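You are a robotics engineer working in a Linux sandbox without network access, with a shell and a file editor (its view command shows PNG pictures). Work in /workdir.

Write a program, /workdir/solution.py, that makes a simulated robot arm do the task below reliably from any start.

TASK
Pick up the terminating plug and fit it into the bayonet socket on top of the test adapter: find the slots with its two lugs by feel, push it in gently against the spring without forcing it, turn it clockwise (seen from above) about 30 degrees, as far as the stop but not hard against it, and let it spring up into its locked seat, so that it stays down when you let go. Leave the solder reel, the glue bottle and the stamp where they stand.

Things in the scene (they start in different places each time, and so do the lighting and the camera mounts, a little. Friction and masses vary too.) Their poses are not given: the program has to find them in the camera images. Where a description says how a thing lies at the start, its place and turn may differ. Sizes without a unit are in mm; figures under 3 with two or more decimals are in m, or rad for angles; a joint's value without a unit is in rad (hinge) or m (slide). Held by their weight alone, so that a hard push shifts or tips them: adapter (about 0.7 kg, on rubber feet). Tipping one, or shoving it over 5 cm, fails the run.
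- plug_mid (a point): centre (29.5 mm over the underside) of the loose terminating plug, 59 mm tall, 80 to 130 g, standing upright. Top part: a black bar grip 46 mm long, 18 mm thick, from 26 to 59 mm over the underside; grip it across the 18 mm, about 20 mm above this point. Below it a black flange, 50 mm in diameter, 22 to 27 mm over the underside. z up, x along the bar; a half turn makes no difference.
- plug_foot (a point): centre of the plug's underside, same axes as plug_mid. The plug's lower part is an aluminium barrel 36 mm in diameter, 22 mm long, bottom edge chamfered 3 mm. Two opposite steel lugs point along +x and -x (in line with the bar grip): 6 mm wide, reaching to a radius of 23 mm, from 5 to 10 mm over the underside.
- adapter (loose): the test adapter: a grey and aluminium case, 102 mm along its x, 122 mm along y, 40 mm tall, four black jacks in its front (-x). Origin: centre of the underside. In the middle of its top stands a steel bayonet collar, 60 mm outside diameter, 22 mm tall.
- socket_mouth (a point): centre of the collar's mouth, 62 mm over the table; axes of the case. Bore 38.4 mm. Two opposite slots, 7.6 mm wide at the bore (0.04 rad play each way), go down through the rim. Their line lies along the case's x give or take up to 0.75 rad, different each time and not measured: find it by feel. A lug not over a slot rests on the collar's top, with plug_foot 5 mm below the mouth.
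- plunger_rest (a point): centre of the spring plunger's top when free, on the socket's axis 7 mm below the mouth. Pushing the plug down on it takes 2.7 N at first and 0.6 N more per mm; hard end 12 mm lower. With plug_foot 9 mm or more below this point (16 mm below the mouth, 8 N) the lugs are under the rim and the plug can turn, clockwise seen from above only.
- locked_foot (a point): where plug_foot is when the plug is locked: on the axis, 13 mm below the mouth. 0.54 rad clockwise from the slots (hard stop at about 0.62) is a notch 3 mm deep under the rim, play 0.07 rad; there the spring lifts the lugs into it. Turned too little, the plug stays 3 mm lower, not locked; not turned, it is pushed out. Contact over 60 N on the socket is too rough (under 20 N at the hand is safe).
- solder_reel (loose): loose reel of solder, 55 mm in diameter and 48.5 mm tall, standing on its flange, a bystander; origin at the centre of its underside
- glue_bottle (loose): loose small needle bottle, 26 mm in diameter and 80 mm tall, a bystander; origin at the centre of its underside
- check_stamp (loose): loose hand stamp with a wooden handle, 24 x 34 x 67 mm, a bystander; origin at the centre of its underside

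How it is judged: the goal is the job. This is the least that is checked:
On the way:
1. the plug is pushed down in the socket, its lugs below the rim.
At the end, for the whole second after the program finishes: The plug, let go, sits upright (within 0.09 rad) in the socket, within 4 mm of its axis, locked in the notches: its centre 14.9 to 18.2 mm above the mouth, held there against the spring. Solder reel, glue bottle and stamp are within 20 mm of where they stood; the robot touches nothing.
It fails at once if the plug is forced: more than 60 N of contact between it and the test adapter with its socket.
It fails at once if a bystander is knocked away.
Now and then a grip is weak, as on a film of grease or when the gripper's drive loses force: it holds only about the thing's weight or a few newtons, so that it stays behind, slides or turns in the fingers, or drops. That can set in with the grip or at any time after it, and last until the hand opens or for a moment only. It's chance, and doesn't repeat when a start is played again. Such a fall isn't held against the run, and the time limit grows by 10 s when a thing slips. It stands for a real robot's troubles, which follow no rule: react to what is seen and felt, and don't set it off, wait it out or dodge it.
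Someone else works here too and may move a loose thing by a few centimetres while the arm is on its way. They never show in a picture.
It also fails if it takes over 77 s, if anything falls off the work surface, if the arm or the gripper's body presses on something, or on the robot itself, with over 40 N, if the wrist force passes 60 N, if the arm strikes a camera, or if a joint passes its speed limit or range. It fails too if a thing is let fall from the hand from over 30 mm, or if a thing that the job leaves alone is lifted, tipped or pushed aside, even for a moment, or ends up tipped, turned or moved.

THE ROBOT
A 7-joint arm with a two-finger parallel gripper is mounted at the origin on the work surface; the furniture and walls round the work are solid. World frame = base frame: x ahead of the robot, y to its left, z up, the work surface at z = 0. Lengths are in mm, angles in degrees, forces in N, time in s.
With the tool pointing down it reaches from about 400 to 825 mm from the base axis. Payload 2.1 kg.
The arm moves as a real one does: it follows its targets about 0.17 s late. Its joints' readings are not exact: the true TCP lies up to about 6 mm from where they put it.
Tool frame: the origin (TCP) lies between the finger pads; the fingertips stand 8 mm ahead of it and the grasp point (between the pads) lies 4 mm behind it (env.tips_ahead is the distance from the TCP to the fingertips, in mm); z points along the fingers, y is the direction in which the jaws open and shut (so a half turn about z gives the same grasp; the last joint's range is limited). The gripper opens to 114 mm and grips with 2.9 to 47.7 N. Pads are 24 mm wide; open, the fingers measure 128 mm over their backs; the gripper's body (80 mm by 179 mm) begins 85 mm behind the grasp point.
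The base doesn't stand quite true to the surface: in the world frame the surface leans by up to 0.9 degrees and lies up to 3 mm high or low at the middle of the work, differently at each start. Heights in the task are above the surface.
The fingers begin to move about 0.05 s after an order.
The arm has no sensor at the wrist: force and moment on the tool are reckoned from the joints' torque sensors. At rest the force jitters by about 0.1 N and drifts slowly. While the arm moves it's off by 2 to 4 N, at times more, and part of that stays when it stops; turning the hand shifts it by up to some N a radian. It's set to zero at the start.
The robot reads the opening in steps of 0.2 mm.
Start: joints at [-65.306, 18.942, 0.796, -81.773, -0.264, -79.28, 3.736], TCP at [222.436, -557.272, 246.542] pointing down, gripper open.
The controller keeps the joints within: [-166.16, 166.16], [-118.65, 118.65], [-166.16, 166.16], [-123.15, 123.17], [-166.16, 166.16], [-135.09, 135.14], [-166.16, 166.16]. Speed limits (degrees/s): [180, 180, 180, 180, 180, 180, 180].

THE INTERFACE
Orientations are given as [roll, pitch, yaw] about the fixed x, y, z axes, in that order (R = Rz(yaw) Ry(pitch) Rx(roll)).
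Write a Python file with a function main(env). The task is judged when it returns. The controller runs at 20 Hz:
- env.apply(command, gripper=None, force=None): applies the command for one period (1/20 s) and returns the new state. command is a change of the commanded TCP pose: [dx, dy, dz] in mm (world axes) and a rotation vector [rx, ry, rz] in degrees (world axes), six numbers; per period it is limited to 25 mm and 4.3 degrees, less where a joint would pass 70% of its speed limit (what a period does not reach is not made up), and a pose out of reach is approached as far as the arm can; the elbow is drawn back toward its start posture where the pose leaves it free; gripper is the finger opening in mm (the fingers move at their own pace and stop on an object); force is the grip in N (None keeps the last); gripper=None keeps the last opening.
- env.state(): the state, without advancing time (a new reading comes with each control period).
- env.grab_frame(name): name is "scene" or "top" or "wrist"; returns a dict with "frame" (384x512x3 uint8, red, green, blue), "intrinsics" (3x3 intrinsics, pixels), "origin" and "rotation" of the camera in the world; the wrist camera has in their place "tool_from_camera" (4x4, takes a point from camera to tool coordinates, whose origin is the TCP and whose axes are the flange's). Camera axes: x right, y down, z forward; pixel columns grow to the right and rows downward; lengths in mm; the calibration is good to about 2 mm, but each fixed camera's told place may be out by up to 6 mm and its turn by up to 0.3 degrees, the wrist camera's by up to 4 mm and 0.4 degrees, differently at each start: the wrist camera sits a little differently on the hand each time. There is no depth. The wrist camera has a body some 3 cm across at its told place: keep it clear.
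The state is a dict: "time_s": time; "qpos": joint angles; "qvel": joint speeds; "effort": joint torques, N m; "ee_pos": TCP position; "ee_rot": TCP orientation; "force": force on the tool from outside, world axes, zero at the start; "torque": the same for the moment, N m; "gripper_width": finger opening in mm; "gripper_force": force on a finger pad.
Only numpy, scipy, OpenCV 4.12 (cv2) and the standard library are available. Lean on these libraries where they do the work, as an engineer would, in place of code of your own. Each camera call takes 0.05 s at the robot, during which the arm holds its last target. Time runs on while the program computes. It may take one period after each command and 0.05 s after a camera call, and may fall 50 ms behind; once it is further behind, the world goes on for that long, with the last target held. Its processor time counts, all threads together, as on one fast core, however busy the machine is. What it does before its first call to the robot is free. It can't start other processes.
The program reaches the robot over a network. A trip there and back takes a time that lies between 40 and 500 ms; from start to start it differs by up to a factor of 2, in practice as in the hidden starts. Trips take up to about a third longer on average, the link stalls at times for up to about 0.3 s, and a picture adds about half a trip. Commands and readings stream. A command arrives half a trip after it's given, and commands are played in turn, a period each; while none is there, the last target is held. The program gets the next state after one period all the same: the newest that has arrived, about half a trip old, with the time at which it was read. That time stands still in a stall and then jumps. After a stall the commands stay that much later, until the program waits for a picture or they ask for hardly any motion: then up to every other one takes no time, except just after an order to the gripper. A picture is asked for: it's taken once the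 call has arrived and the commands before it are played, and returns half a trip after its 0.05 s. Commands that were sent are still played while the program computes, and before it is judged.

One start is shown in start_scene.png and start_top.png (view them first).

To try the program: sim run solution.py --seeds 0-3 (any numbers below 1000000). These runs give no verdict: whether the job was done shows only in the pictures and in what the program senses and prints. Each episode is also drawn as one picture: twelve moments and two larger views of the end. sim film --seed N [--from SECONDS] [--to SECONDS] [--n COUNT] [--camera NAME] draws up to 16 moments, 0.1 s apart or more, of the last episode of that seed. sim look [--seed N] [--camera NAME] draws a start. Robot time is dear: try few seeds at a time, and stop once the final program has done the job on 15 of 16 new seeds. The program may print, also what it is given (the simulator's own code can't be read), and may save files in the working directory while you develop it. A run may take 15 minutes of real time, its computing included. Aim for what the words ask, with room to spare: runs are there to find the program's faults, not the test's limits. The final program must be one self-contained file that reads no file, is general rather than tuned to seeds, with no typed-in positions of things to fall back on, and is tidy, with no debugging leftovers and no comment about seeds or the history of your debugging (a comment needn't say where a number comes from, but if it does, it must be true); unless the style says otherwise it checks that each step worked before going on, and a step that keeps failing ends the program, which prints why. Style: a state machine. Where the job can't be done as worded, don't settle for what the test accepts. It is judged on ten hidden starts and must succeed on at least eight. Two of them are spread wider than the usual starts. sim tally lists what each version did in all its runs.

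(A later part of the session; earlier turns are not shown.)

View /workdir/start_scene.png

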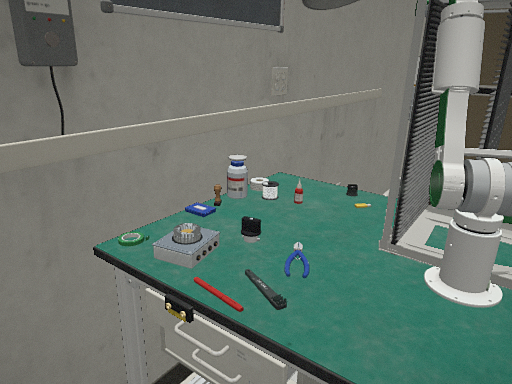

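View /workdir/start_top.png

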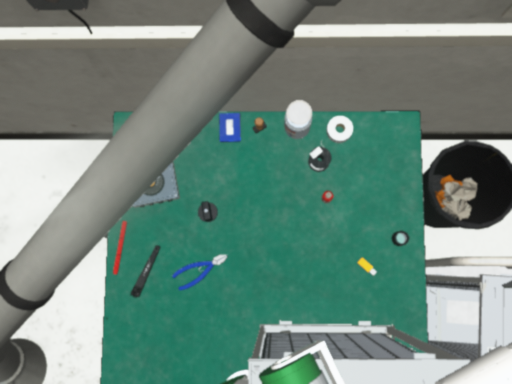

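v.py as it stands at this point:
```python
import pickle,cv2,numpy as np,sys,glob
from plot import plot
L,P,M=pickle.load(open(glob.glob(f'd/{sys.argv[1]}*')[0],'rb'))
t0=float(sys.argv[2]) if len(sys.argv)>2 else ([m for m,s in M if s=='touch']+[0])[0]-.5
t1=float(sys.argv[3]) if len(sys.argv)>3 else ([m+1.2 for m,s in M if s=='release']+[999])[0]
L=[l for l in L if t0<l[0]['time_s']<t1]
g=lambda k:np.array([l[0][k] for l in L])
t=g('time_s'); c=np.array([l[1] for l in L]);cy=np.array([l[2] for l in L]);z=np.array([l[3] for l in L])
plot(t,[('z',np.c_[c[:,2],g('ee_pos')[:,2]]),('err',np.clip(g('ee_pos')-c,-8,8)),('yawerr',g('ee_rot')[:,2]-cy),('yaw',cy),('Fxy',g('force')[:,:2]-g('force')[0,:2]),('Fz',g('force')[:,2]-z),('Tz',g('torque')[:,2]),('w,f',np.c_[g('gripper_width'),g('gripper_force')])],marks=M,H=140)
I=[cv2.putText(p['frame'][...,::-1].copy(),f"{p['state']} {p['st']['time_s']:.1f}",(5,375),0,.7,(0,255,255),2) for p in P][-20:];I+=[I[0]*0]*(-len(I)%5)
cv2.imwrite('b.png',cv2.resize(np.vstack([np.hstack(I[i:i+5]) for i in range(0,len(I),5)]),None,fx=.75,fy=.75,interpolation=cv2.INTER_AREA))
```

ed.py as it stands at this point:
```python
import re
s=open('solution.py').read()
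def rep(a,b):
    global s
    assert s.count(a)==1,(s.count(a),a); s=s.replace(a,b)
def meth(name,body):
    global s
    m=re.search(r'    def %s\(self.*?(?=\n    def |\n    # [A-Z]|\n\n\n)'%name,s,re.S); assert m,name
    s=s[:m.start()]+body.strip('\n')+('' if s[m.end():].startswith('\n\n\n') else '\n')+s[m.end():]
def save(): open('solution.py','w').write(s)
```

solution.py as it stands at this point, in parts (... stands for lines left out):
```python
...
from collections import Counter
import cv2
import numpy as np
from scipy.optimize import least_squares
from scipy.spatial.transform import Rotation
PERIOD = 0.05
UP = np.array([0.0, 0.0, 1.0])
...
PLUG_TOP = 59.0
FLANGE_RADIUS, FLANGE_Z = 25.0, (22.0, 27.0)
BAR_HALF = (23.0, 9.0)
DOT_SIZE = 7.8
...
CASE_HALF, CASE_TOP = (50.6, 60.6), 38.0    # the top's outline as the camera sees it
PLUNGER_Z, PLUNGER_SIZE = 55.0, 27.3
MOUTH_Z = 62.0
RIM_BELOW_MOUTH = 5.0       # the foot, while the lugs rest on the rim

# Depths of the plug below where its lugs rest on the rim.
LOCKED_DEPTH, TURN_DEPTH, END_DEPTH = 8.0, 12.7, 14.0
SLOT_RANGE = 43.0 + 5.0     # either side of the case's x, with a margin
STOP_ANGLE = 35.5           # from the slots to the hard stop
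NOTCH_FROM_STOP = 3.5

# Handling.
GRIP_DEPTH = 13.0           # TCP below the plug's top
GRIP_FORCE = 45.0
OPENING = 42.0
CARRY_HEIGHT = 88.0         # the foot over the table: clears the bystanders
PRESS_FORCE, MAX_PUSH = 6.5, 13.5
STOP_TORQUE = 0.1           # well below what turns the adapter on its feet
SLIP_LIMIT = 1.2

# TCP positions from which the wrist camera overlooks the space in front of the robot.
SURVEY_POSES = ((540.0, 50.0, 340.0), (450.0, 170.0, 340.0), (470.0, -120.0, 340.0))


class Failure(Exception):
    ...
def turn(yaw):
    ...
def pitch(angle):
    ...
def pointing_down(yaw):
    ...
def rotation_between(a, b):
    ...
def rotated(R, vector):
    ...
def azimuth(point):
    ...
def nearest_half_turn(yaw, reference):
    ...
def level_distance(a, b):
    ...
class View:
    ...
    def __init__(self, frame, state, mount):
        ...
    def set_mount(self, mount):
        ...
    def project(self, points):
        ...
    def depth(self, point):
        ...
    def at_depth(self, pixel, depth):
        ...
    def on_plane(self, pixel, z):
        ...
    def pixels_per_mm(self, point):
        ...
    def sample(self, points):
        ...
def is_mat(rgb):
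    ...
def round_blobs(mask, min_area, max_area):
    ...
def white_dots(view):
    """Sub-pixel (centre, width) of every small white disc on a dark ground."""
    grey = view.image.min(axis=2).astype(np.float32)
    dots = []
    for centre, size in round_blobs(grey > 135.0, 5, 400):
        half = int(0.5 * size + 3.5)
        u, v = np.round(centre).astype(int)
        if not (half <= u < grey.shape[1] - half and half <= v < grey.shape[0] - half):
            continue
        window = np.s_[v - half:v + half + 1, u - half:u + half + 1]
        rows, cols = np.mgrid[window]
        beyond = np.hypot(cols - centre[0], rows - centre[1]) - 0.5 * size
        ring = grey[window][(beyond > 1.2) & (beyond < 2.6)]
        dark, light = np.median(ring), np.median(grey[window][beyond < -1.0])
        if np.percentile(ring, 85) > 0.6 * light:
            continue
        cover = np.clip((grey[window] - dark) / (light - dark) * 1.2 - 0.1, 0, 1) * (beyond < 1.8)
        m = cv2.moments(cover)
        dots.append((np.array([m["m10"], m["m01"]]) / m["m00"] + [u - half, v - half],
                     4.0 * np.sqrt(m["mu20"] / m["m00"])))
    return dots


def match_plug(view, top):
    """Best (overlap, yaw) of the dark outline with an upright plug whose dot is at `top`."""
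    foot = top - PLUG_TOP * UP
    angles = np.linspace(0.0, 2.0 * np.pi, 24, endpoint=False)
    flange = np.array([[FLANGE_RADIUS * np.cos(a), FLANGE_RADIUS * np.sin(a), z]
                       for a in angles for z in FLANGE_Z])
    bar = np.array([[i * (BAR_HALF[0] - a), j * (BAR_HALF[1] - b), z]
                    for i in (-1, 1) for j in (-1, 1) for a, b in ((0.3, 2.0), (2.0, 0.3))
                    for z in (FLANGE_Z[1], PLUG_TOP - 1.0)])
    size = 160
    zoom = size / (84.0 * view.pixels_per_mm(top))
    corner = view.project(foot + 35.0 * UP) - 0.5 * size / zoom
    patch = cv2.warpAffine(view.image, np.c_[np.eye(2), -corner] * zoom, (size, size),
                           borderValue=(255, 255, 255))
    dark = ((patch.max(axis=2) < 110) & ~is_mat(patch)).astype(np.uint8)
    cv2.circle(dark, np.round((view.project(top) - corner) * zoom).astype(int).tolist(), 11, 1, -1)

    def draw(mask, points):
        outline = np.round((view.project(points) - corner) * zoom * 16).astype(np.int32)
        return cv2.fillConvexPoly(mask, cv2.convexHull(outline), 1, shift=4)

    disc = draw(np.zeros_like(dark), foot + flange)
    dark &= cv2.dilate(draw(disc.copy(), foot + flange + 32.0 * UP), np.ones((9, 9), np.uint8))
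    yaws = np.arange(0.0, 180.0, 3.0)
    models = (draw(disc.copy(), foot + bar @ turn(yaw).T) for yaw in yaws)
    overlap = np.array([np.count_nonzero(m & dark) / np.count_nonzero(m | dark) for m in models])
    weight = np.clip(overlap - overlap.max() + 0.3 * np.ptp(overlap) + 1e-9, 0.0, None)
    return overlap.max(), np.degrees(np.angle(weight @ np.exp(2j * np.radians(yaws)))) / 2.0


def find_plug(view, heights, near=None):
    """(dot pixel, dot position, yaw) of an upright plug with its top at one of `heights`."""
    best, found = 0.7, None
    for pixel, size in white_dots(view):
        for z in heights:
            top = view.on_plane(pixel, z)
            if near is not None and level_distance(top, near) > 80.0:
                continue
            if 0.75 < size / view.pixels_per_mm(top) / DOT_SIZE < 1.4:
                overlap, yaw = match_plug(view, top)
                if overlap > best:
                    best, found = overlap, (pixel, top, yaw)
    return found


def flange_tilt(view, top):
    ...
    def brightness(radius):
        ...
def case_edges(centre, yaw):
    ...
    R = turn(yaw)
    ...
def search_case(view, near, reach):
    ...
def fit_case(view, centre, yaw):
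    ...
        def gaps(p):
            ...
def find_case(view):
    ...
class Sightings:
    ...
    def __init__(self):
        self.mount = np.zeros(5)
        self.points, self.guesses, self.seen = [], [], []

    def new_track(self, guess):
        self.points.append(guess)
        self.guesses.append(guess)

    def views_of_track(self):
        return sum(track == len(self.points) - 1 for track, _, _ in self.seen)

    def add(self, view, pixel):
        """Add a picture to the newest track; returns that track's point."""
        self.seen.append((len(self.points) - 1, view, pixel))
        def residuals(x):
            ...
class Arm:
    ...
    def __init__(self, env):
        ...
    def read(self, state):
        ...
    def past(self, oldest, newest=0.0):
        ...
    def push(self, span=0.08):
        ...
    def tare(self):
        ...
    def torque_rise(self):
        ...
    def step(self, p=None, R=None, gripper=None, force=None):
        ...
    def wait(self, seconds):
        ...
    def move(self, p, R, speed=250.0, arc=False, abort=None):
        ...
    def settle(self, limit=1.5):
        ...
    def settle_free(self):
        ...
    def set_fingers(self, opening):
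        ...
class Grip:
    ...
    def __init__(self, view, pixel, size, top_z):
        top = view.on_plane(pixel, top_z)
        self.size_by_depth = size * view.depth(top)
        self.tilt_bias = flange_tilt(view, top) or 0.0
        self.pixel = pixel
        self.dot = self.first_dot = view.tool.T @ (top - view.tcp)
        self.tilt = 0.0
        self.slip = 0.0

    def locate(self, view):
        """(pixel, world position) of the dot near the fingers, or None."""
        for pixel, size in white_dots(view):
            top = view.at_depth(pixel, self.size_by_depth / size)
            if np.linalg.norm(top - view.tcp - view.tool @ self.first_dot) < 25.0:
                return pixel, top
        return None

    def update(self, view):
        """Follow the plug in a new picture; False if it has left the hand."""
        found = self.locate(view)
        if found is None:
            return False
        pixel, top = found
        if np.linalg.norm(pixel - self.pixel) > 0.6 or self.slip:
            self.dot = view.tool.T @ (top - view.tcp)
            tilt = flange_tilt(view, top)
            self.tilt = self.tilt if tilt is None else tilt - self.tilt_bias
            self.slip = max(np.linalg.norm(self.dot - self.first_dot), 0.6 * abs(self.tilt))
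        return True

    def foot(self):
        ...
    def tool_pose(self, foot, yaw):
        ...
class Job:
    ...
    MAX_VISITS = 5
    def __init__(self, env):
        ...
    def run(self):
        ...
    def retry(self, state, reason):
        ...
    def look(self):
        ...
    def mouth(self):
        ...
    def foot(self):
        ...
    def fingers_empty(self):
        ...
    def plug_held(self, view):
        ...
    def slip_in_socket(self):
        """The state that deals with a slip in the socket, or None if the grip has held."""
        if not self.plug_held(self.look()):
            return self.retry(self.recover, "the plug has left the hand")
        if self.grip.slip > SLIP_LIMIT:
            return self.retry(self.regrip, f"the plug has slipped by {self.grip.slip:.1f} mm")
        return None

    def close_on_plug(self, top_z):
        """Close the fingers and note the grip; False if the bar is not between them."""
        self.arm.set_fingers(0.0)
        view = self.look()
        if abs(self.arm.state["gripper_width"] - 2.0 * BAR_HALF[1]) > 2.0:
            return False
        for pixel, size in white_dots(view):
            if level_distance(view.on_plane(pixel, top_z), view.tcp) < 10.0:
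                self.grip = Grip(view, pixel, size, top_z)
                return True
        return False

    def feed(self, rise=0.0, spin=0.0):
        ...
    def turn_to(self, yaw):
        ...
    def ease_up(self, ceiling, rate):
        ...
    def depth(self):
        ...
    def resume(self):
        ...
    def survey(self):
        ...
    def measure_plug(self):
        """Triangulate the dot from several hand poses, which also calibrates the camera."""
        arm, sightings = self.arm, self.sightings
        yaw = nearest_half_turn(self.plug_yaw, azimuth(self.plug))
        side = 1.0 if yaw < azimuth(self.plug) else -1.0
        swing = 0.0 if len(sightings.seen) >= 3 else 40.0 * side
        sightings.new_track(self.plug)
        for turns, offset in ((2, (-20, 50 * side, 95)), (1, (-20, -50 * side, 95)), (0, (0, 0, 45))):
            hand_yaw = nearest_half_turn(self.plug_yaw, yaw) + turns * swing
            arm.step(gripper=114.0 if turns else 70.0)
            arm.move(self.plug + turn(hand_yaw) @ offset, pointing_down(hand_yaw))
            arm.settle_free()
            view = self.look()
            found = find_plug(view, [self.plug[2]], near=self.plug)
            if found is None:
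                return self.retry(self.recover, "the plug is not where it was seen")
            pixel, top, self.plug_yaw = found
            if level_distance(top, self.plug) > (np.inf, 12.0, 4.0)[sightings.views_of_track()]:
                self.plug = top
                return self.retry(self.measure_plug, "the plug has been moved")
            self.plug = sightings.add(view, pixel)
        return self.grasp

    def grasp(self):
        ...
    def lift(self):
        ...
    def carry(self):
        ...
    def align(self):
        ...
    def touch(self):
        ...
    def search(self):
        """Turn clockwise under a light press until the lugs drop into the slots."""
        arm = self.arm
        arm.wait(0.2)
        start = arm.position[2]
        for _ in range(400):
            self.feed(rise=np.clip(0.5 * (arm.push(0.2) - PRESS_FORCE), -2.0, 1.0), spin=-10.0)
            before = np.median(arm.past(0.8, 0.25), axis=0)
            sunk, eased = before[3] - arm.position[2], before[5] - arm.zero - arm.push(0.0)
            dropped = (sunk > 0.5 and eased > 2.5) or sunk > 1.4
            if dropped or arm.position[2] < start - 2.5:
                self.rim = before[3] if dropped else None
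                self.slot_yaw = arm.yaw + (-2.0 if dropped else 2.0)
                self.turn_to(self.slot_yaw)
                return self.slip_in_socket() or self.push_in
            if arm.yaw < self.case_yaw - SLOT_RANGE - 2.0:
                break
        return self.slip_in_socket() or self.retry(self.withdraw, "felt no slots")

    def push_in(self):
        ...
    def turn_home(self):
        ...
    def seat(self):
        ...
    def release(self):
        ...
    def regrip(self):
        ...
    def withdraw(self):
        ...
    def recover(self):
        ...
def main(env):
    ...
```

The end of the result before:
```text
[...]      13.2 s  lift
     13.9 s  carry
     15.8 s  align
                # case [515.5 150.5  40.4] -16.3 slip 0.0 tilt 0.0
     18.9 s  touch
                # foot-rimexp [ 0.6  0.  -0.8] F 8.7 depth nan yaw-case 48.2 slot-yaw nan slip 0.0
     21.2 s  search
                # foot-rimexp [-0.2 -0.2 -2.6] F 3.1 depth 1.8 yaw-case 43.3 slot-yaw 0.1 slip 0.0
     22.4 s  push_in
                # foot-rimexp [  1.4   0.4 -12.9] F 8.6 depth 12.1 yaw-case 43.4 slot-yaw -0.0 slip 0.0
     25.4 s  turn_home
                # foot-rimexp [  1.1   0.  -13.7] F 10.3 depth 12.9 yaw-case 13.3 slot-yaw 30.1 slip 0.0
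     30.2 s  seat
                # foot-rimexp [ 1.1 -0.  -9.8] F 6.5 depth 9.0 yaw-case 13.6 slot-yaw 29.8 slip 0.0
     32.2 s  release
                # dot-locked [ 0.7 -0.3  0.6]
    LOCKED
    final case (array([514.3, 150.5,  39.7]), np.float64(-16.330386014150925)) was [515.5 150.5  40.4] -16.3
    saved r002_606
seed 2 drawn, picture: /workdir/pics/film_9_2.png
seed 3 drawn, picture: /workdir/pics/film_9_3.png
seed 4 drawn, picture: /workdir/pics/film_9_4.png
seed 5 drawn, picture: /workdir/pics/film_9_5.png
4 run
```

```bash
cd /workdir; python3 v.py r003; python3 -c "
import pickle,cv2,glob,numpy as np
from solution import *
P=pickle.load(open(glob.glob('d/r005*')[0],'rb'))[1]
for p in P[:12]:
    v=View(p,p['st'],p['mount']);print(p['state'],[(d[0].round(),round(d[1]/v.pixels_per_mm(v.on_plane(d[0],59))/7.8,2),match_plug(v,v.on_plane(d[0],59))) for d in white_dots(v)])
cv2.imwrite('b.png',np.hstack([p['frame'][...,::-1] for p in P[:4]]))
print(P[2]['frame'][120:220:4,300:420:10].max(2))
"
```

View /workdir/b.png

View /workdir/a.png

View /workdir/pics/film_9_4.png

```text
survey [(array([238., 159.]), np.float64(1.01), (np.float64(0.9536685401792496), np.float64(-63.662517554529174)))]
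measure_plug [(array([310., 171.]), np.float64(1.01), (np.float64(0.9611210108537178), np.float64(-59.79980511647501)))]
measure_plug [(array([214., 166.]), np.float64(1.01), (np.float64(0.6555591156680551), np.float64(-61.0191993282444)))]
survey [(array([224., 170.]), np.float64(0.98), (np.float64(0.9619573325376697), np.float64(-62.65541283700448)))]
measure_plug [(array([340., 164.]), np.float64(1.01), (np.float64(0.963096168881939), np.float64(-58.57755069667628)))]
measure_plug [(array([215., 166.]), np.float64(1.04), (np.float64(0.6451043338683788), np.float64(-61.380225706648844)))]
survey [(array([224., 170.]), np.float64(1.0), (np.float64(0.9658835852162203), np.float64(-61.866627497631804)))]
measure_plug [(array([341., 164.]), np.float64(1.02), (np.float64(0.9603434816549571), np.float64(-58.69666270314494)))]
measure_plug [(array([216., 166.]), np.float64(1.02), (np.float64(0.6425020048115477), np.float64(-61.16207451539601)))]
survey [(array([224., 170.]), np.float64(1.03), (np.float64(0.964077233947014), np.float64(-61.88381043854454)))]
measure_plug [(array([338., 166.]), np.float64(1.02), (np.float64(0.7984790874524715), np.float64(-61.98495070576981)))]
measure_plug [(array([217., 164.]), np.float64(1.0), (np.float64(0.699159392175881), np.float64(-60.661036016453444)))]
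[[161 163 162 165 167 165 161 160 162 162 161 166]
 [161 162 164 165 165 168 157 161 161 162 161 166]
 [161 164 164 165 162 165 158 163 161 161 161 164]
 [163 166 162 164 164 161 162 163 161 163 162 163]
 [165 165 160 164 166 160 164 163 161 166 163 161]
 [168 166 161 161 164 161 161 164 162 164 164 158]
 [166 163 163 161 160 162 160 165 165 165 162 160]
 [164 163 161 161 160 160 160 164 164 165 160 158]
 [165 163 161 163 164 161 162 163 163 163 160 159]
 [165 165 162 159 166 159 165 165 161 163 164 159]
 [163 165 163 163 170 158 166 169 162 161 168 157]
 [159 166 163 165 169 163 165 170 165 163 164 159]
 [159 163 163 163 169 169 165 168 163 161 157 163]
 [162 163 163 161 165 166 166 169 163 162 156 164]
 [162 159 162 164 168 163 166 168 167 162 161 164]
 [161 157 165 165 166 166 170 168 168 158 163 162]
 [163 157 168 163 163 164 165 170 165 164 163 161]
 [163 158 162 163 165 165 164 170 167 165 162 163]
 [162 159 164 163 170 167 164 171 165 165 162 164]
 [161 159 167 162 170 164 166 168 166 161 162 164]
 [161 163 164 161 164 160 167 169 168 160 162 162]
 [158 166 162 163 163 161 163 169 169 160 167 160]
 [162 167 160 163 163 161 162 169 165 162 163 161]
 [164 166 161 161 165 159 166 167 163 170 116 162]
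 [161 164 159 164 164 162 167 167 165 101  91 117]]
```

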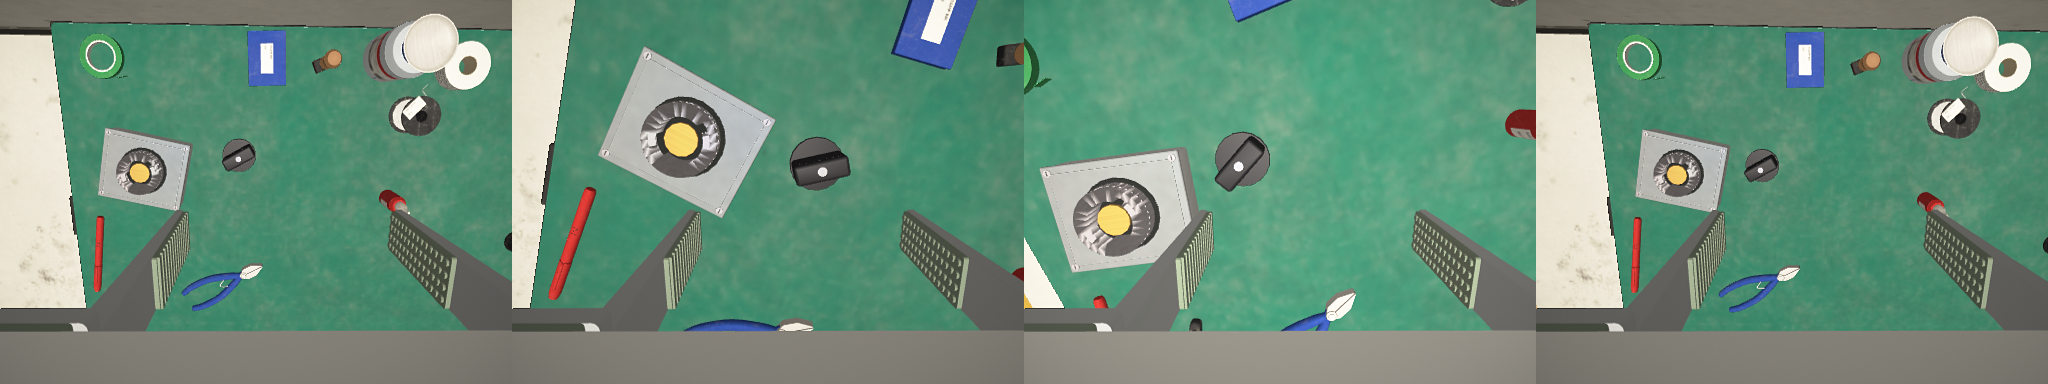

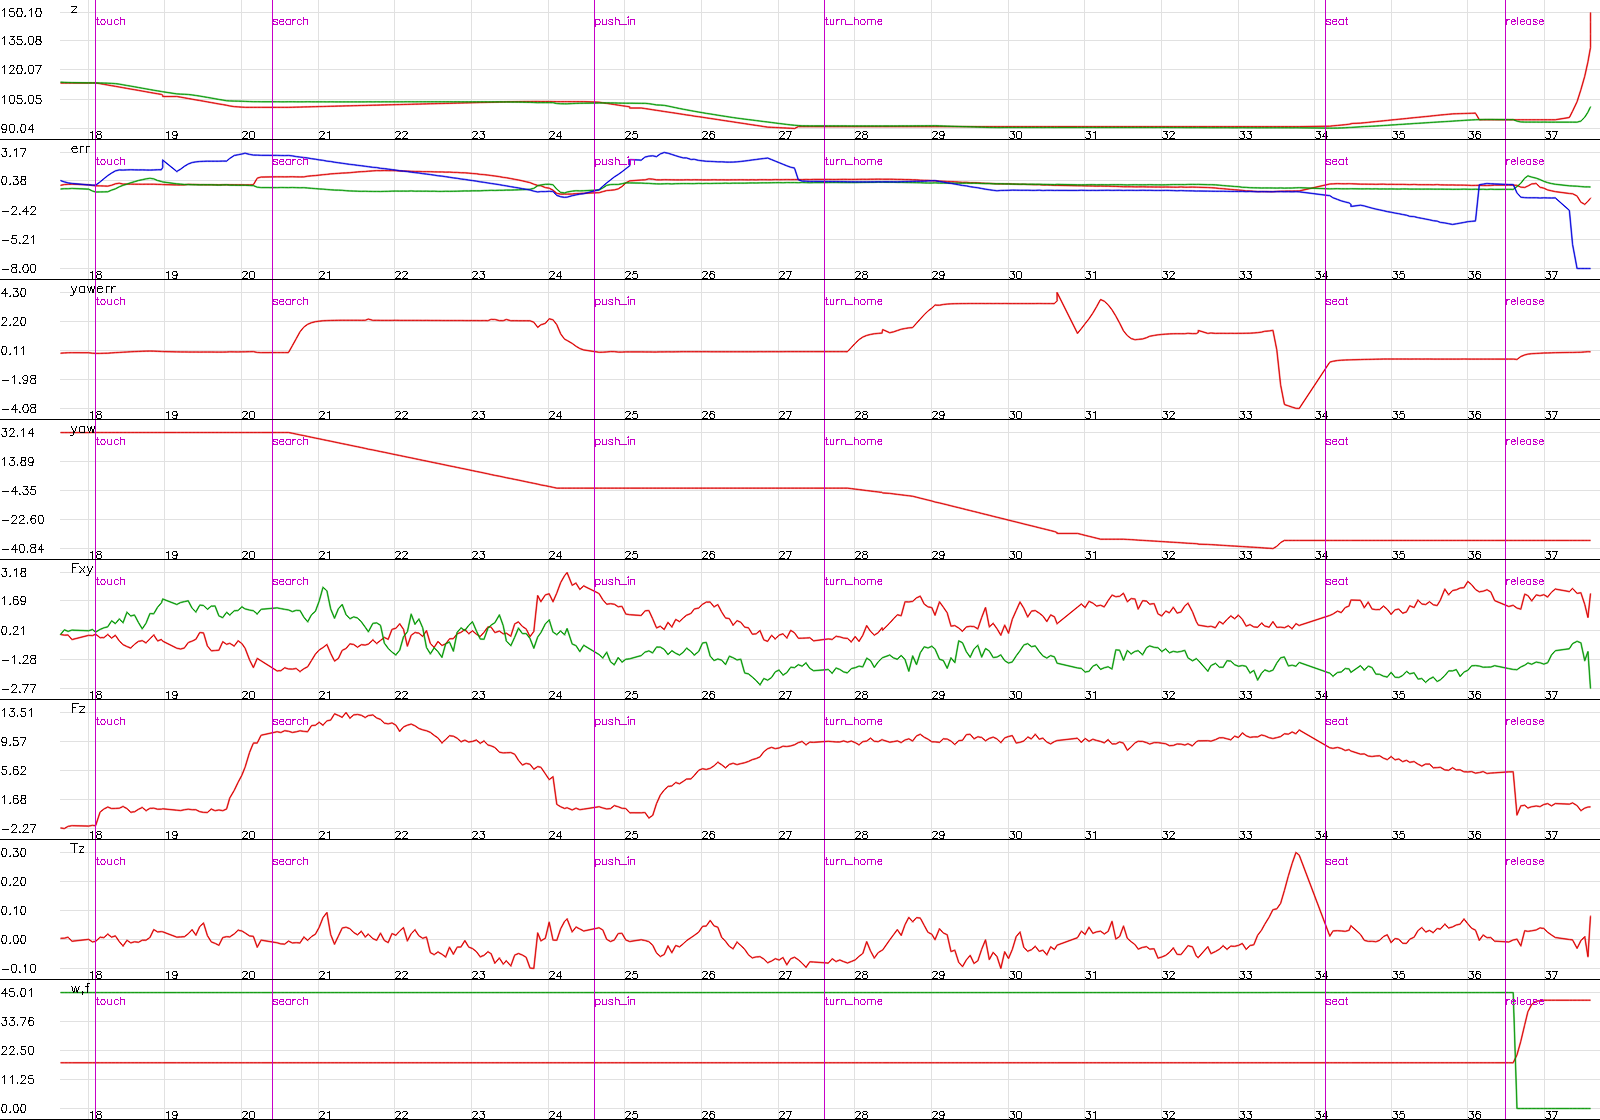

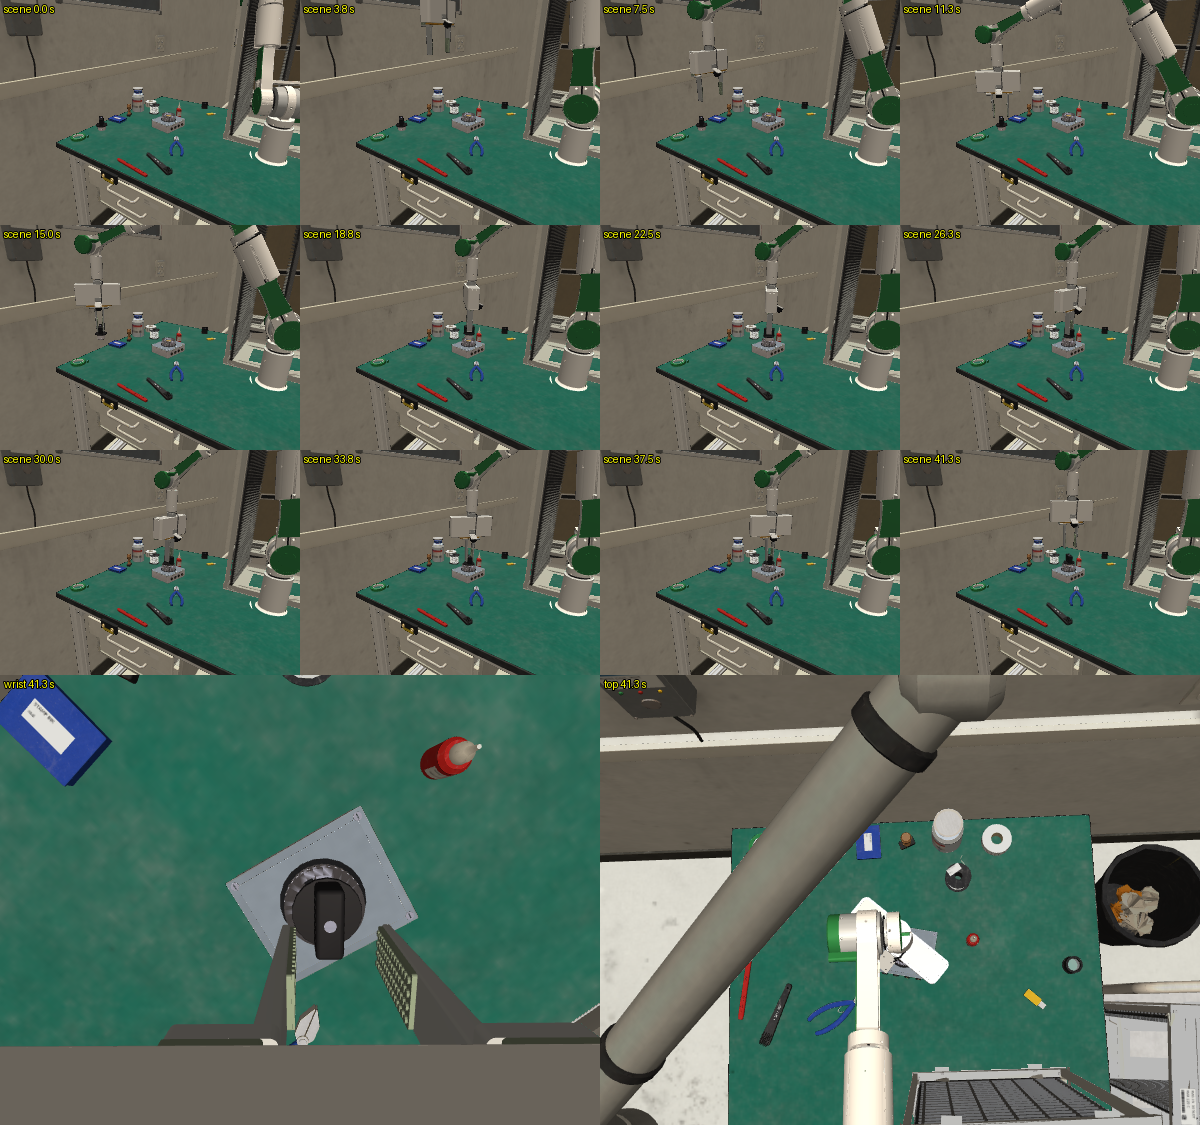

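```bash
cd /workdir; cat > e2.py <<'E'
from ed import rep,meth,save
rep("    for centre, size in round_blobs(grey > 135.0, 5, 400):",
"""    ground = cv2.morphologyEx(grey, cv2.MORPH_OPEN, np.ones((23, 23), np.uint8))
    peak = cv2.dilate(grey, np.ones((5, 5), np.uint8))
    for centre, size in round_blobs((peak - ground > 70.0) & (grey > 0.4 * ground + 0.6 * peak), 5, 400):""")
rep("if np.percentile(ring, 85) > 0.6 * light:","if np.percentile(ring, 85) > 0.7 * light:")
rep('''    dark = ((patch.max(axis=2) < 110) & ~is_mat(patch)).astype(np.uint8)
    cv2.circle(dark, np.round((view.project(top) - corner) * zoom).astype(int).tolist(), 11, 1, -1)
''','''    dot = np.round((view.project(top) - corner) * zoom).astype(int).tolist()
''')
rep('''    dark &= cv2.dilate(draw(disc.copy(), foot + flange + 32.0 * UP), np.ones((9, 9), np.uint8))
    yaws = np.arange(0.0, 180.0, 3.0)
    models = (draw(disc.copy(), foot + bar @ turn(yaw).T) for yaw in yaws)
    overlap = np.array([np.count_nonzero(m & dark) / np.count_nonzero(m | dark) for m in models])
''','''    near = cv2.dilate(draw(disc.copy(), foot + flange + 32.0 * UP), np.ones((9, 9), np.uint8))
    yaws = np.arange(0.0, 180.0, 3.0)
    models = [draw(disc.copy(), foot + bar @ turn(yaw).T) for yaw in yaws]

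    def overlaps(level):
        dark = cv2.circle(near * ((patch.max(axis=2) < level) & ~is_mat(patch)), dot, 11, 1, -1)
        return np.array([np.count_nonzero(m & dark) / np.count_nonzero(m | dark) for m in models])

    overlap = max(map(overlaps, (95, 135, 185)), key=np.max)    # glare can turn the black grey
''')
rep("np.zeros_like(dark)","np.zeros((size, size), np.uint8)")
rep('''    def views_of_track(self):''','''    def drop_track(self):
        self.seen = [entry for entry in self.seen if entry[0] < len(self.points) - 1]
        self.points.pop()
        self.guesses.pop()

    def views_of_track(self):''')
rep('''            if found is None:
                return self.retry(self.recover, "the plug is not''','''            if found is None:
                sightings.drop_track()
                return self.retry(self.recover, "the plug is not''')
rep('''                self.plug = top
''','''                sightings.drop_track()
                self.plug = top
''')
rep('''            self.feed(rise=np.clip(0.5 * (arm.push(0.2) - PRESS_FORCE), -2.0, 1.0), spin=-10.0)
''','''            height = arm.position[2] - 0.4 + 0.35 * (arm.push(0.2) - PRESS_FORCE)
            self.feed(rise=np.clip(4.0 * (height - arm.p[2]), -3.0, 3.0), spin=-10.0)
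''')
rep("dropped = (sunk > 0.5 and eased > 2.5) or sunk > 1.4","dropped = (sunk > 0.4 and eased > 2.5) or sunk > 1.4")
rep("43.0 + 5.0 ","43.0 + 6.0 ")
save()
E
python3 e2.py; cat > t3.py <<'E'
import pickle,glob,sys
from solution import *
np.set_printoptions(precision=2,suppress=True,linewidth=200)
for fn in sorted(glob.glob('d/r*')):
    P=pickle.load(open(fn,'rb'))[1];o=[];w=[]
    for p in P:
        v=View(p,p['st'],p['mount']);D=white_dots(v)
        if p['state'] in('survey','measure_plug'):
            f=find_plug(v,[59]);o.append(f and (round(float(match_plug(v,f[1])[0]),2),round(f[2]),len(D)))
        else: w+=[(round(float(d[1]),2),int(v.image[int(d[0][1]),int(d[0][0])].min())) for d in D] or [None]
    print(fn,o,'\n    ',w)
E
python3 t3.py
```

```text
d/r000_479.pkl [(0.91, -23, 3), (0.97, -22, 1), (0.98, -24, 1), (0.97, -25, 1)] 
     [(13.04, 239), (15.23, 237), (15.23, 237), (15.09, 228), (15.12, 227), (15.17, 226), (15.14, 225), (15.17, 224), (15.16, 226), (15.13, 226)]
d/r001_482.pkl [(0.83, 79, 1), (0.94, 76, 2), (0.87, 76, 1), (0.93, 76, 1), (0.81, -84, 1), (0.8, -77, 1), (0.83, -82, 1), (0.8, -79, 1)] 
     [(12.97, 236), (15.09, 236), (15.12, 236), (15.02, 195), (15.03, 231), (15.06, 231), (15.06, 231), (15.08, 230), (15.05, 232), (15.03, 192), (15.04, 192), (15.03, 193), (15.03, 227), (15.01, 227), (15.01, 227), (15.09, 228), (14.59, 229), (13.14, 236), (15.24, 234), (15.29, 234), (14.88, 195), (14.94, 232), (14.94, 231), (14.94, 230), (14.95, 230)]
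d/r002_606.pkl [(0.93, -21, 2), (0.93, -19, 1), (0.93, -21, 1), (0.93, -22, 1)] 
     [(13.05, 234), (15.24, 236), (15.24, 236), (15.09, 182), (15.11, 188), (15.22, 233), (15.16, 231), (15.27, 232), (15.2, 232), (15.19, 233), (15.49, 234), (11.45, 182), (6.66, 103), (5.78, 101)]
d/r003_604.pkl [(0.93, -38, 1), (0.94, -34, 1), (0.95, -37, 1), (0.95, -37, 1)] 
     [(12.95, 211), (15.15, 219), (15.13, 215), (15.09, 237), (15.1, 236), (15.13, 235), (15.13, 237), (15.09, 236), (15.15, 237), (15.15, 237), (15.4, 239), (11.51, 239)]
d/r004_605.pkl [(0.94, -46, 1), (0.94, -46, 1), (0.94, -46, 1), (0.94, -47, 1)] 
     [(13.08, 184), (15.19, 183), (15.19, 184), (5.17, 241), (15.35, 234), (23.3, 193), (15.3, 233), (15.36, 231), (15.31, 231), (15.32, 230), (15.31, 230), (6.88, 250), (15.31, 230), (7.09, 249), (15.52, 233), (6.72, 253), (11.55, 232), (5.64, 255), (24.04, 193)]
d/r005_603.pkl [(0.97, -64, 2), (0.96, -60, 1), (0.96, -61, 1), (0.97, -63, 1), (0.96, -58, 1), (0.96, -61, 1), (0.97, -62, 1), (0.96, -59, 1), (0.96, -61, 1), (0.97, -62, 1), (0.96, -62, 1), (0.96, -60, 1), (0.97, -62, 1), (0.96, -63, 1), (0.96, -61, 1), (0.95, -62, 1)] 
     [(13.1, 245), (15.19, 242), (15.18, 242), (15.25, 213), (15.24, 213), (15.28, 212), (15.15, 219), (15.17, 218), (15.18, 236), (15.18, 236), (15.38, 238), (11.37, 241), (5.88, 143)]
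```

```bash
cd /workdir; cat > t4.py <<'E'
import pickle,glob,sys,numpy as np
src=open('solution.py').read()
R=[pickle.load(open(fn,'rb'))[1] for fn in sorted(glob.glob('d/r*'))]
for gam in (1,1.5,2.2):
  for a,b in ((1.2,.1),(1.6,.3),(2.5,.75)):
    s=src.replace('(grey[window] - dark) / (light - dark) * 1.2 - 0.1',f'(grey[window]**{gam} - dark**{gam}) / (light**{gam} - dark**{gam}) * {a} - {b}')
    g={};exec(s,g);o=[];mm=[]
    for P in R:
        w=[d for p in P if p['state'] in('lift','align','touch','search','push_in','turn_home','seat') and p['st']['time_s']<(60 if len(P)>30 else 99) for d in g['white_dots'](g['View'](p,p['st'],p['mount'])) if 14<d[1]<17]
        o.append(np.ptp([d[1] for d in w])); mm.append(np.linalg.norm(np.array([d[0] for d in w])-w[0][0],axis=1).max())
    print(gam,a,np.round(o,2),np.round(mm,2))
E
python3 t4.py
```

```text
1 1.2 [0.14 0.11 0.17 0.06 0.16 0.14] [0.26 0.36 0.12 0.2  0.34 0.24]
1 1.6 [0.11 0.09 0.19 0.07 0.17 0.1 ] [0.25 0.34 0.14 0.21 0.3  0.24]
1 2.5 [0.13 0.13 0.24 0.08 0.17 0.15] [0.23 0.32 0.14 0.24 0.24 0.22]
1.5 1.2 [0.16 0.13 0.17 0.07 0.16 0.14] [0.27 0.36 0.12 0.2  0.34 0.25]
1.5 1.6 [0.14 0.12 0.19 0.07 0.16 0.15] [0.25 0.35 0.13 0.22 0.3  0.24]
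1.5 2.5 [0.14 0.15 0.21 0.06 0.14 0.25] [0.22 0.34 0.12 0.24 0.27 0.23]
2.2 1.2 [0.2  0.17 0.16 0.07 0.16 0.16] [0.29 0.38 0.11 0.21 0.34 0.24]
2.2 1.6 [0.21 0.15 0.17 0.06 0.14 0.21] [0.27 0.37 0.11 0.23 0.31 0.23]
2.2 2.5 [0.24 0.16 0.17 0.05 0.14 0.29] [0.24 0.4  0.1  0.28 0.32 0.23]
```

```bash
cd /workdir; cat > e3.py <<'E'
from ed import rep,meth,save
rep("* 1.2 - 0.1, 0, 1)","* 1.6 - 0.3, 0, 1)")
rep("SLIP_LIMIT = 1.2","SLIP_LIMIT = 1.2            # shift of the dot in the picture, px (about 1 px per mm)")
rep('''        for pixel, size in white_dots(view):
            top = view.at_depth(pixel, self.size_by_depth / size)
            if np.linalg.norm(top - view.tcp - view.tool @ self.first_dot) < 25.0:
                return pixel, top
        return None
''','''        for pixel, size in sorted(white_dots(view), key=lambda d: np.linalg.norm(d[0] - self.pixel)):
            top = view.at_depth(pixel, self.size_by_depth / size)
            if np.linalg.norm(top - view.tcp - view.tool @ self.first_dot) < 25.0:
                return pixel, top
        return None
''')
rep('''        if np.linalg.norm(pixel - self.pixel) > 0.6 or self.slip:
''','''        self.slip = np.linalg.norm(pixel - self.pixel)
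        if self.slip > SLIP_LIMIT:
''')
rep('''            self.slip = max(np.linalg.norm(self.dot - self.first_dot), 0.6 * abs(self.tilt))
''','')
rep('f"the plug has slipped by {self.grip.slip:.1f} mm"','"the plug has slipped in the fingers"')
rep('''            if level_distance(view.on_plane(pixel, top_z), view.tcp) < 10.0:
''','''            top = view.on_plane(pixel, top_z)
            if level_distance(top, view.tcp) < 10.0 and abs(size / view.pixels_per_mm(top) - DOT_SIZE) < 1.0:
''')
save()
E
python3 e3.py; i=6; for f in "('push_in',1.0,'weak')" "('turn_home',2.0,'weak')" "('carry',0.3,'weak')" "('carry',1.4,'drop')"; do python3 mkdev.py "$f"; cp dev.py dev$i.py; sim run dev$i.py --seeds $i > o$i.txt & i=$((i+1)); done; wait; cat o6.txt o7.txt o8.txt o9.txt
```

```text
seed 6: ran (54.0 s, 0.08 s of it while the program computed)
  peaks (forces smoothed over 0.04 s; joint_speed as a share of its limit): {'wrist_N': 16.05, 'joint_speed': 0.4}
  printed:
      0.0 s  survey
                # plug [576.1  80.6  59. ] 58.2 case [451.  -76.3  38. ] -12.0
      4.6 s  measure_plug
                # plug [579.1  81.   64.7] 51.6 mount [ 0.8 -1.1  0.1  0.1 -0.3]
     10.5 s  grasp
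                # dot [  0.5   0.4 -13.1] bias -1.3 D 7.88
     14.4 s  lift
     15.4 s  carry
     17.1 s  align
                # case [452.2 -76.9  46.3] -6.2 slip 0.1 tilt 0.0
     19.5 s  touch
                # foot-rimexp [ 0.7 -0.1 -1.9] F 12.4 depth nan yaw-case 49.0 slot-yaw nan slip 0.1
     22.1 s  search
                # foot-rimexp [-0.  -0.7 -3.1] F -0.4 depth 1.2 yaw-case -33.3 slot-yaw 0.1 slip 0.2
     31.3 s  push_in
       INJECT weak 32.2667
             the plug has slipped in the fingers
                # foot-rimexp [  0.6  -0.4 -11.4] F 7.9 depth 12.3 yaw-case -33.1 slot-yaw -0.1 slip 2.4
     34.0 s  regrip
                # dot [  1.6   0.4 -12.7] bias -1.6 D 7.90
     38.1 s  touch
                # foot-rimexp [ 1.9 -1.6 -7.2] F 4.4 depth nan yaw-case -33.2 slot-yaw 0.0 slip 0.0
     39.1 s  push_in
                # foot-rimexp [  1.8  -1.6 -15.9] F 13.8 depth 14.0 yaw-case -33.2 slot-yaw 0.0 slip 0.0
     41.6 s  turn_home
             the turn was blocked after 3 degrees
                # foot-rimexp [  1.7  -1.7 -15.9] F 12.5 depth nan yaw-case -34.6 slot-yaw 1.4 slip 0.0
     43.1 s  push_in
                # foot-rimexp [  1.7  -1.7 -15.9] F 13.8 depth 14.0 yaw-case -34.4 slot-yaw 1.1 slip 0.0
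     44.2 s  turn_home
             the turn was blocked after 24 degrees
                # foot-rimexp [  1.4  -2.  -15.4] F 8.1 depth nan yaw-case -55.9 slot-yaw 22.7 slip 0.0
     47.5 s  push_in
                # foot-rimexp [  1.5  -2.  -15.9] F 14.6 depth 14.0 yaw-case -55.6 slot-yaw 22.4 slip 0.0
     48.8 s  turn_home
             the turn was blocked after 25 degrees
                # foot-rimexp [  1.4  -2.  -15.9] F 10.0 depth nan yaw-case -56.7 slot-yaw 23.5 slip 0.0
     50.1 s  push_in
                # foot-rimexp [  1.5  -2.1 -15.9] F 12.3 depth 14.0 yaw-case -56.5 slot-yaw 23.3 slip 0.0
     51.4 s  turn_home
             the turn was blocked after 25 degrees
                # foot-rimexp [  1.5  -2.  -15.9] F 11.4 depth nan yaw-case -57.5 slot-yaw 24.2 slip 0.0
    Gave up step 'push_in' keeps failing: the turn was blocked after 25 degrees
    saved r008_790
seed 6 drawn, picture: /workdir/pics/film_10_6.png
1 run
seed 7: ran (65.32 s, 0.14 s of it while the program computed)
  peaks (forces smoothed over 0.04 s; joint_speed as a share of its limit): {'wrist_N': 16.63, 'joint_speed': 0.43}
  printed:
      0.0 s  survey
                # plug [488.2  28.4  59. ] -22.1 case [447.9 148.7  38. ] 12.0
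      3.9 s  measure_plug
                # plug [492.1  27.9  62.7] -20.4 mount [ 1.   0.8 -0.   0.  -0.1]
     10.7 s  grasp
                # dot [  0.1   0.2 -12.9] bias -1.0 D 7.89
     14.0 s  lift
             the plug slid in the fingers
     16.2 s  grasp
                # dot [ -0.4   0.2 -12.8] bias -1.0 D 7.85
     19.4 s  lift
     20.1 s  carry
     22.4 s  align
                # case [448.1 146.9  43.9] 10.6 slip 0.2 tilt 0.0
     25.0 s  touch
                # foot-rimexp [ 0.1 -0.3 -1. ] F 9.1 depth nan yaw-case 49.0 slot-yaw nan slip 0.1
     27.3 s  search
                # foot-rimexp [-0.9 -0.6 -2.5] F -1.3 depth 1.5 yaw-case -1.1 slot-yaw 0.2 slip 0.1
     33.1 s  push_in
                # foot-rimexp [  1.2  -0.1 -13.2] F 8.7 depth 12.1 yaw-case -0.8 slot-yaw -0.1 slip 0.0
     36.0 s  turn_home
       INJECT weak 37.9833
             the plug has slipped in the fingers
                # foot-rimexp [ 0.1 -0.2 -8. ] F -5.5 depth 11.8 yaw-case -41.8 slot-yaw 40.9 slip 4.2
     44.6 s  regrip
                # dot [  0.3   0.2 -12.8] bias -1.1 D 7.85
     47.2 s  push_in
             the plug has slipped in the fingers
                # foot-rimexp [  0.3  -0.2 -11.1] F 7.8 depth nan yaw-case -41.3 slot-yaw 40.4 slip 11.7
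     50.8 s  regrip
                # dot [ -0.5   0.6 -12.9] bias 0.2 D 8.01
     54.7 s  push_in
                # foot-rimexp [  0.5  -0.5 -17.8] F 11.6 depth 14.0 yaw-case -40.8 slot-yaw 39.9 slip 0.0
     57.2 s  turn_home
                # foot-rimexp [  0.1  -1.  -17.6] F 9.5 depth 13.8 yaw-case -41.7 slot-yaw 40.7 slip 0.0
     59.5 s  seat
                # foot-rimexp [  0.1  -1.  -12.2] F 4.0 depth 8.4 yaw-case -41.4 slot-yaw 40.4 slip 0.0
     61.9 s  release
                # dot-locked [ 0.3 -1.3  1.1]
    LOCKED
    final case (array([448.1, 146.9,  44.1]), np.float64(6.07481885311598)) was [448.1 146.9  43.9] 10.6
    saved r009_795
seed 7 drawn, picture: /workdir/pics/film_11_7.png
1 run
seed 8: ran (43.81 s, 0.08 s of it while the program computed)
  peaks (forces smoothed over 0.04 s; joint_speed as a share of its limit): {'wrist_N': 8.7, 'joint_speed': 0.46}; upsets: ['plug was moved 16 mm at 5.3 s']
  printed:
      0.0 s  survey
                # plug [474.2 177.8  59. ] 32.7 case [447.3 -50.5  38. ] 0.0
      4.1 s  measure_plug
                # plug [485.4 189.8  61.6] 46.3 mount [ 0.4  0.   0.   0.2 -0.5]
     10.3 s  grasp
                # dot [  0.2  -0.7 -12.9] bias -1.6 D 7.82
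     13.6 s  lift
     14.3 s  carry
       INJECT weak 14.6333
     16.4 s  align
                # case [449.3 -52.4  40.9] -4.7 slip 0.0 tilt 0.0
     18.2 s  touch
                # foot-rimexp [ 1.3  0.1 -0.5] F 6.8 depth nan yaw-case 49.0 slot-yaw nan slip 0.8
     20.4 s  search
             the plug has slipped in the fingers
                # foot-rimexp [ 0.2 -0.   0.2] F 7.3 depth nan yaw-case 15.7 slot-yaw 0.9 slip 3.1
     24.7 s  regrip
                # dot [ -0.4  -0.7 -12.3] bias -1.7 D 7.90
     28.0 s  touch
                # foot-rimexp [ 1.7  0.7 -0.2] F 9.2 depth nan yaw-case 16.6 slot-yaw 0.0 slip 0.0
     29.0 s  search
                # foot-rimexp [-0.3  0.7 -1.5] F -0.6 depth 1.3 yaw-case -0.9 slot-yaw -0.1 slip 0.1
     31.4 s  push_in
                # foot-rimexp [  0.6   0.8 -12.3] F 9.2 depth 12.1 yaw-case -1.0 slot-yaw 0.0 slip 0.1
     34.2 s  turn_home
                # foot-rimexp [  0.5  -0.  -13.2] F 9.6 depth 13.0 yaw-case -30.3 slot-yaw 29.4 slip 0.1
     38.4 s  seat
                # foot-rimexp [ 0.4  0.2 -9.1] F 6.1 depth 8.9 yaw-case -30.0 slot-yaw 29.1 slip 0.1
     40.6 s  release
                # dot-locked [-0.3  0.4 -1. ]
    LOCKED
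    final case (array([449.4, -52.5,  41. ]), np.float64(-5.011357123498618)) was [449.3 -52.4  40.9] -4.7
    saved r007_800
seed 8 drawn, picture: /workdir/pics/film_12_8.png
1 run
seed 9: ran (26.02 s, 0.23 s of it while the program computed)
  peaks (forces smoothed over 0.04 s; joint_speed as a share of its limit): {'wrist_N': 4.12, 'joint_speed': 0.4}; upsets: ['plug was moved 22 mm at 4.9 s']
  printed:
      0.0 s  survey
                # plug [571.4 -31.5  59. ] -79.1 case [532.4 255.8  38. ] 15.0
      3.8 s  measure_plug
                # plug [553.  -39.5  60.4] -80.5 mount [ 0.6 -1.6  0.1 -0.  -0.1]
     10.5 s  grasp
                # dot [  0.1   0.1 -13.2] bias -0.7 D 7.85
     13.9 s  lift
     14.7 s  carry
       INJECT drop 16.075
             the plug has dropped
     16.7 s  recover
     17.6 s  survey
    Gave up no upright plug in sight
    saved r006_806
seed 9 drawn, picture: /workdir/pics/film_13_9.png
1 run
```

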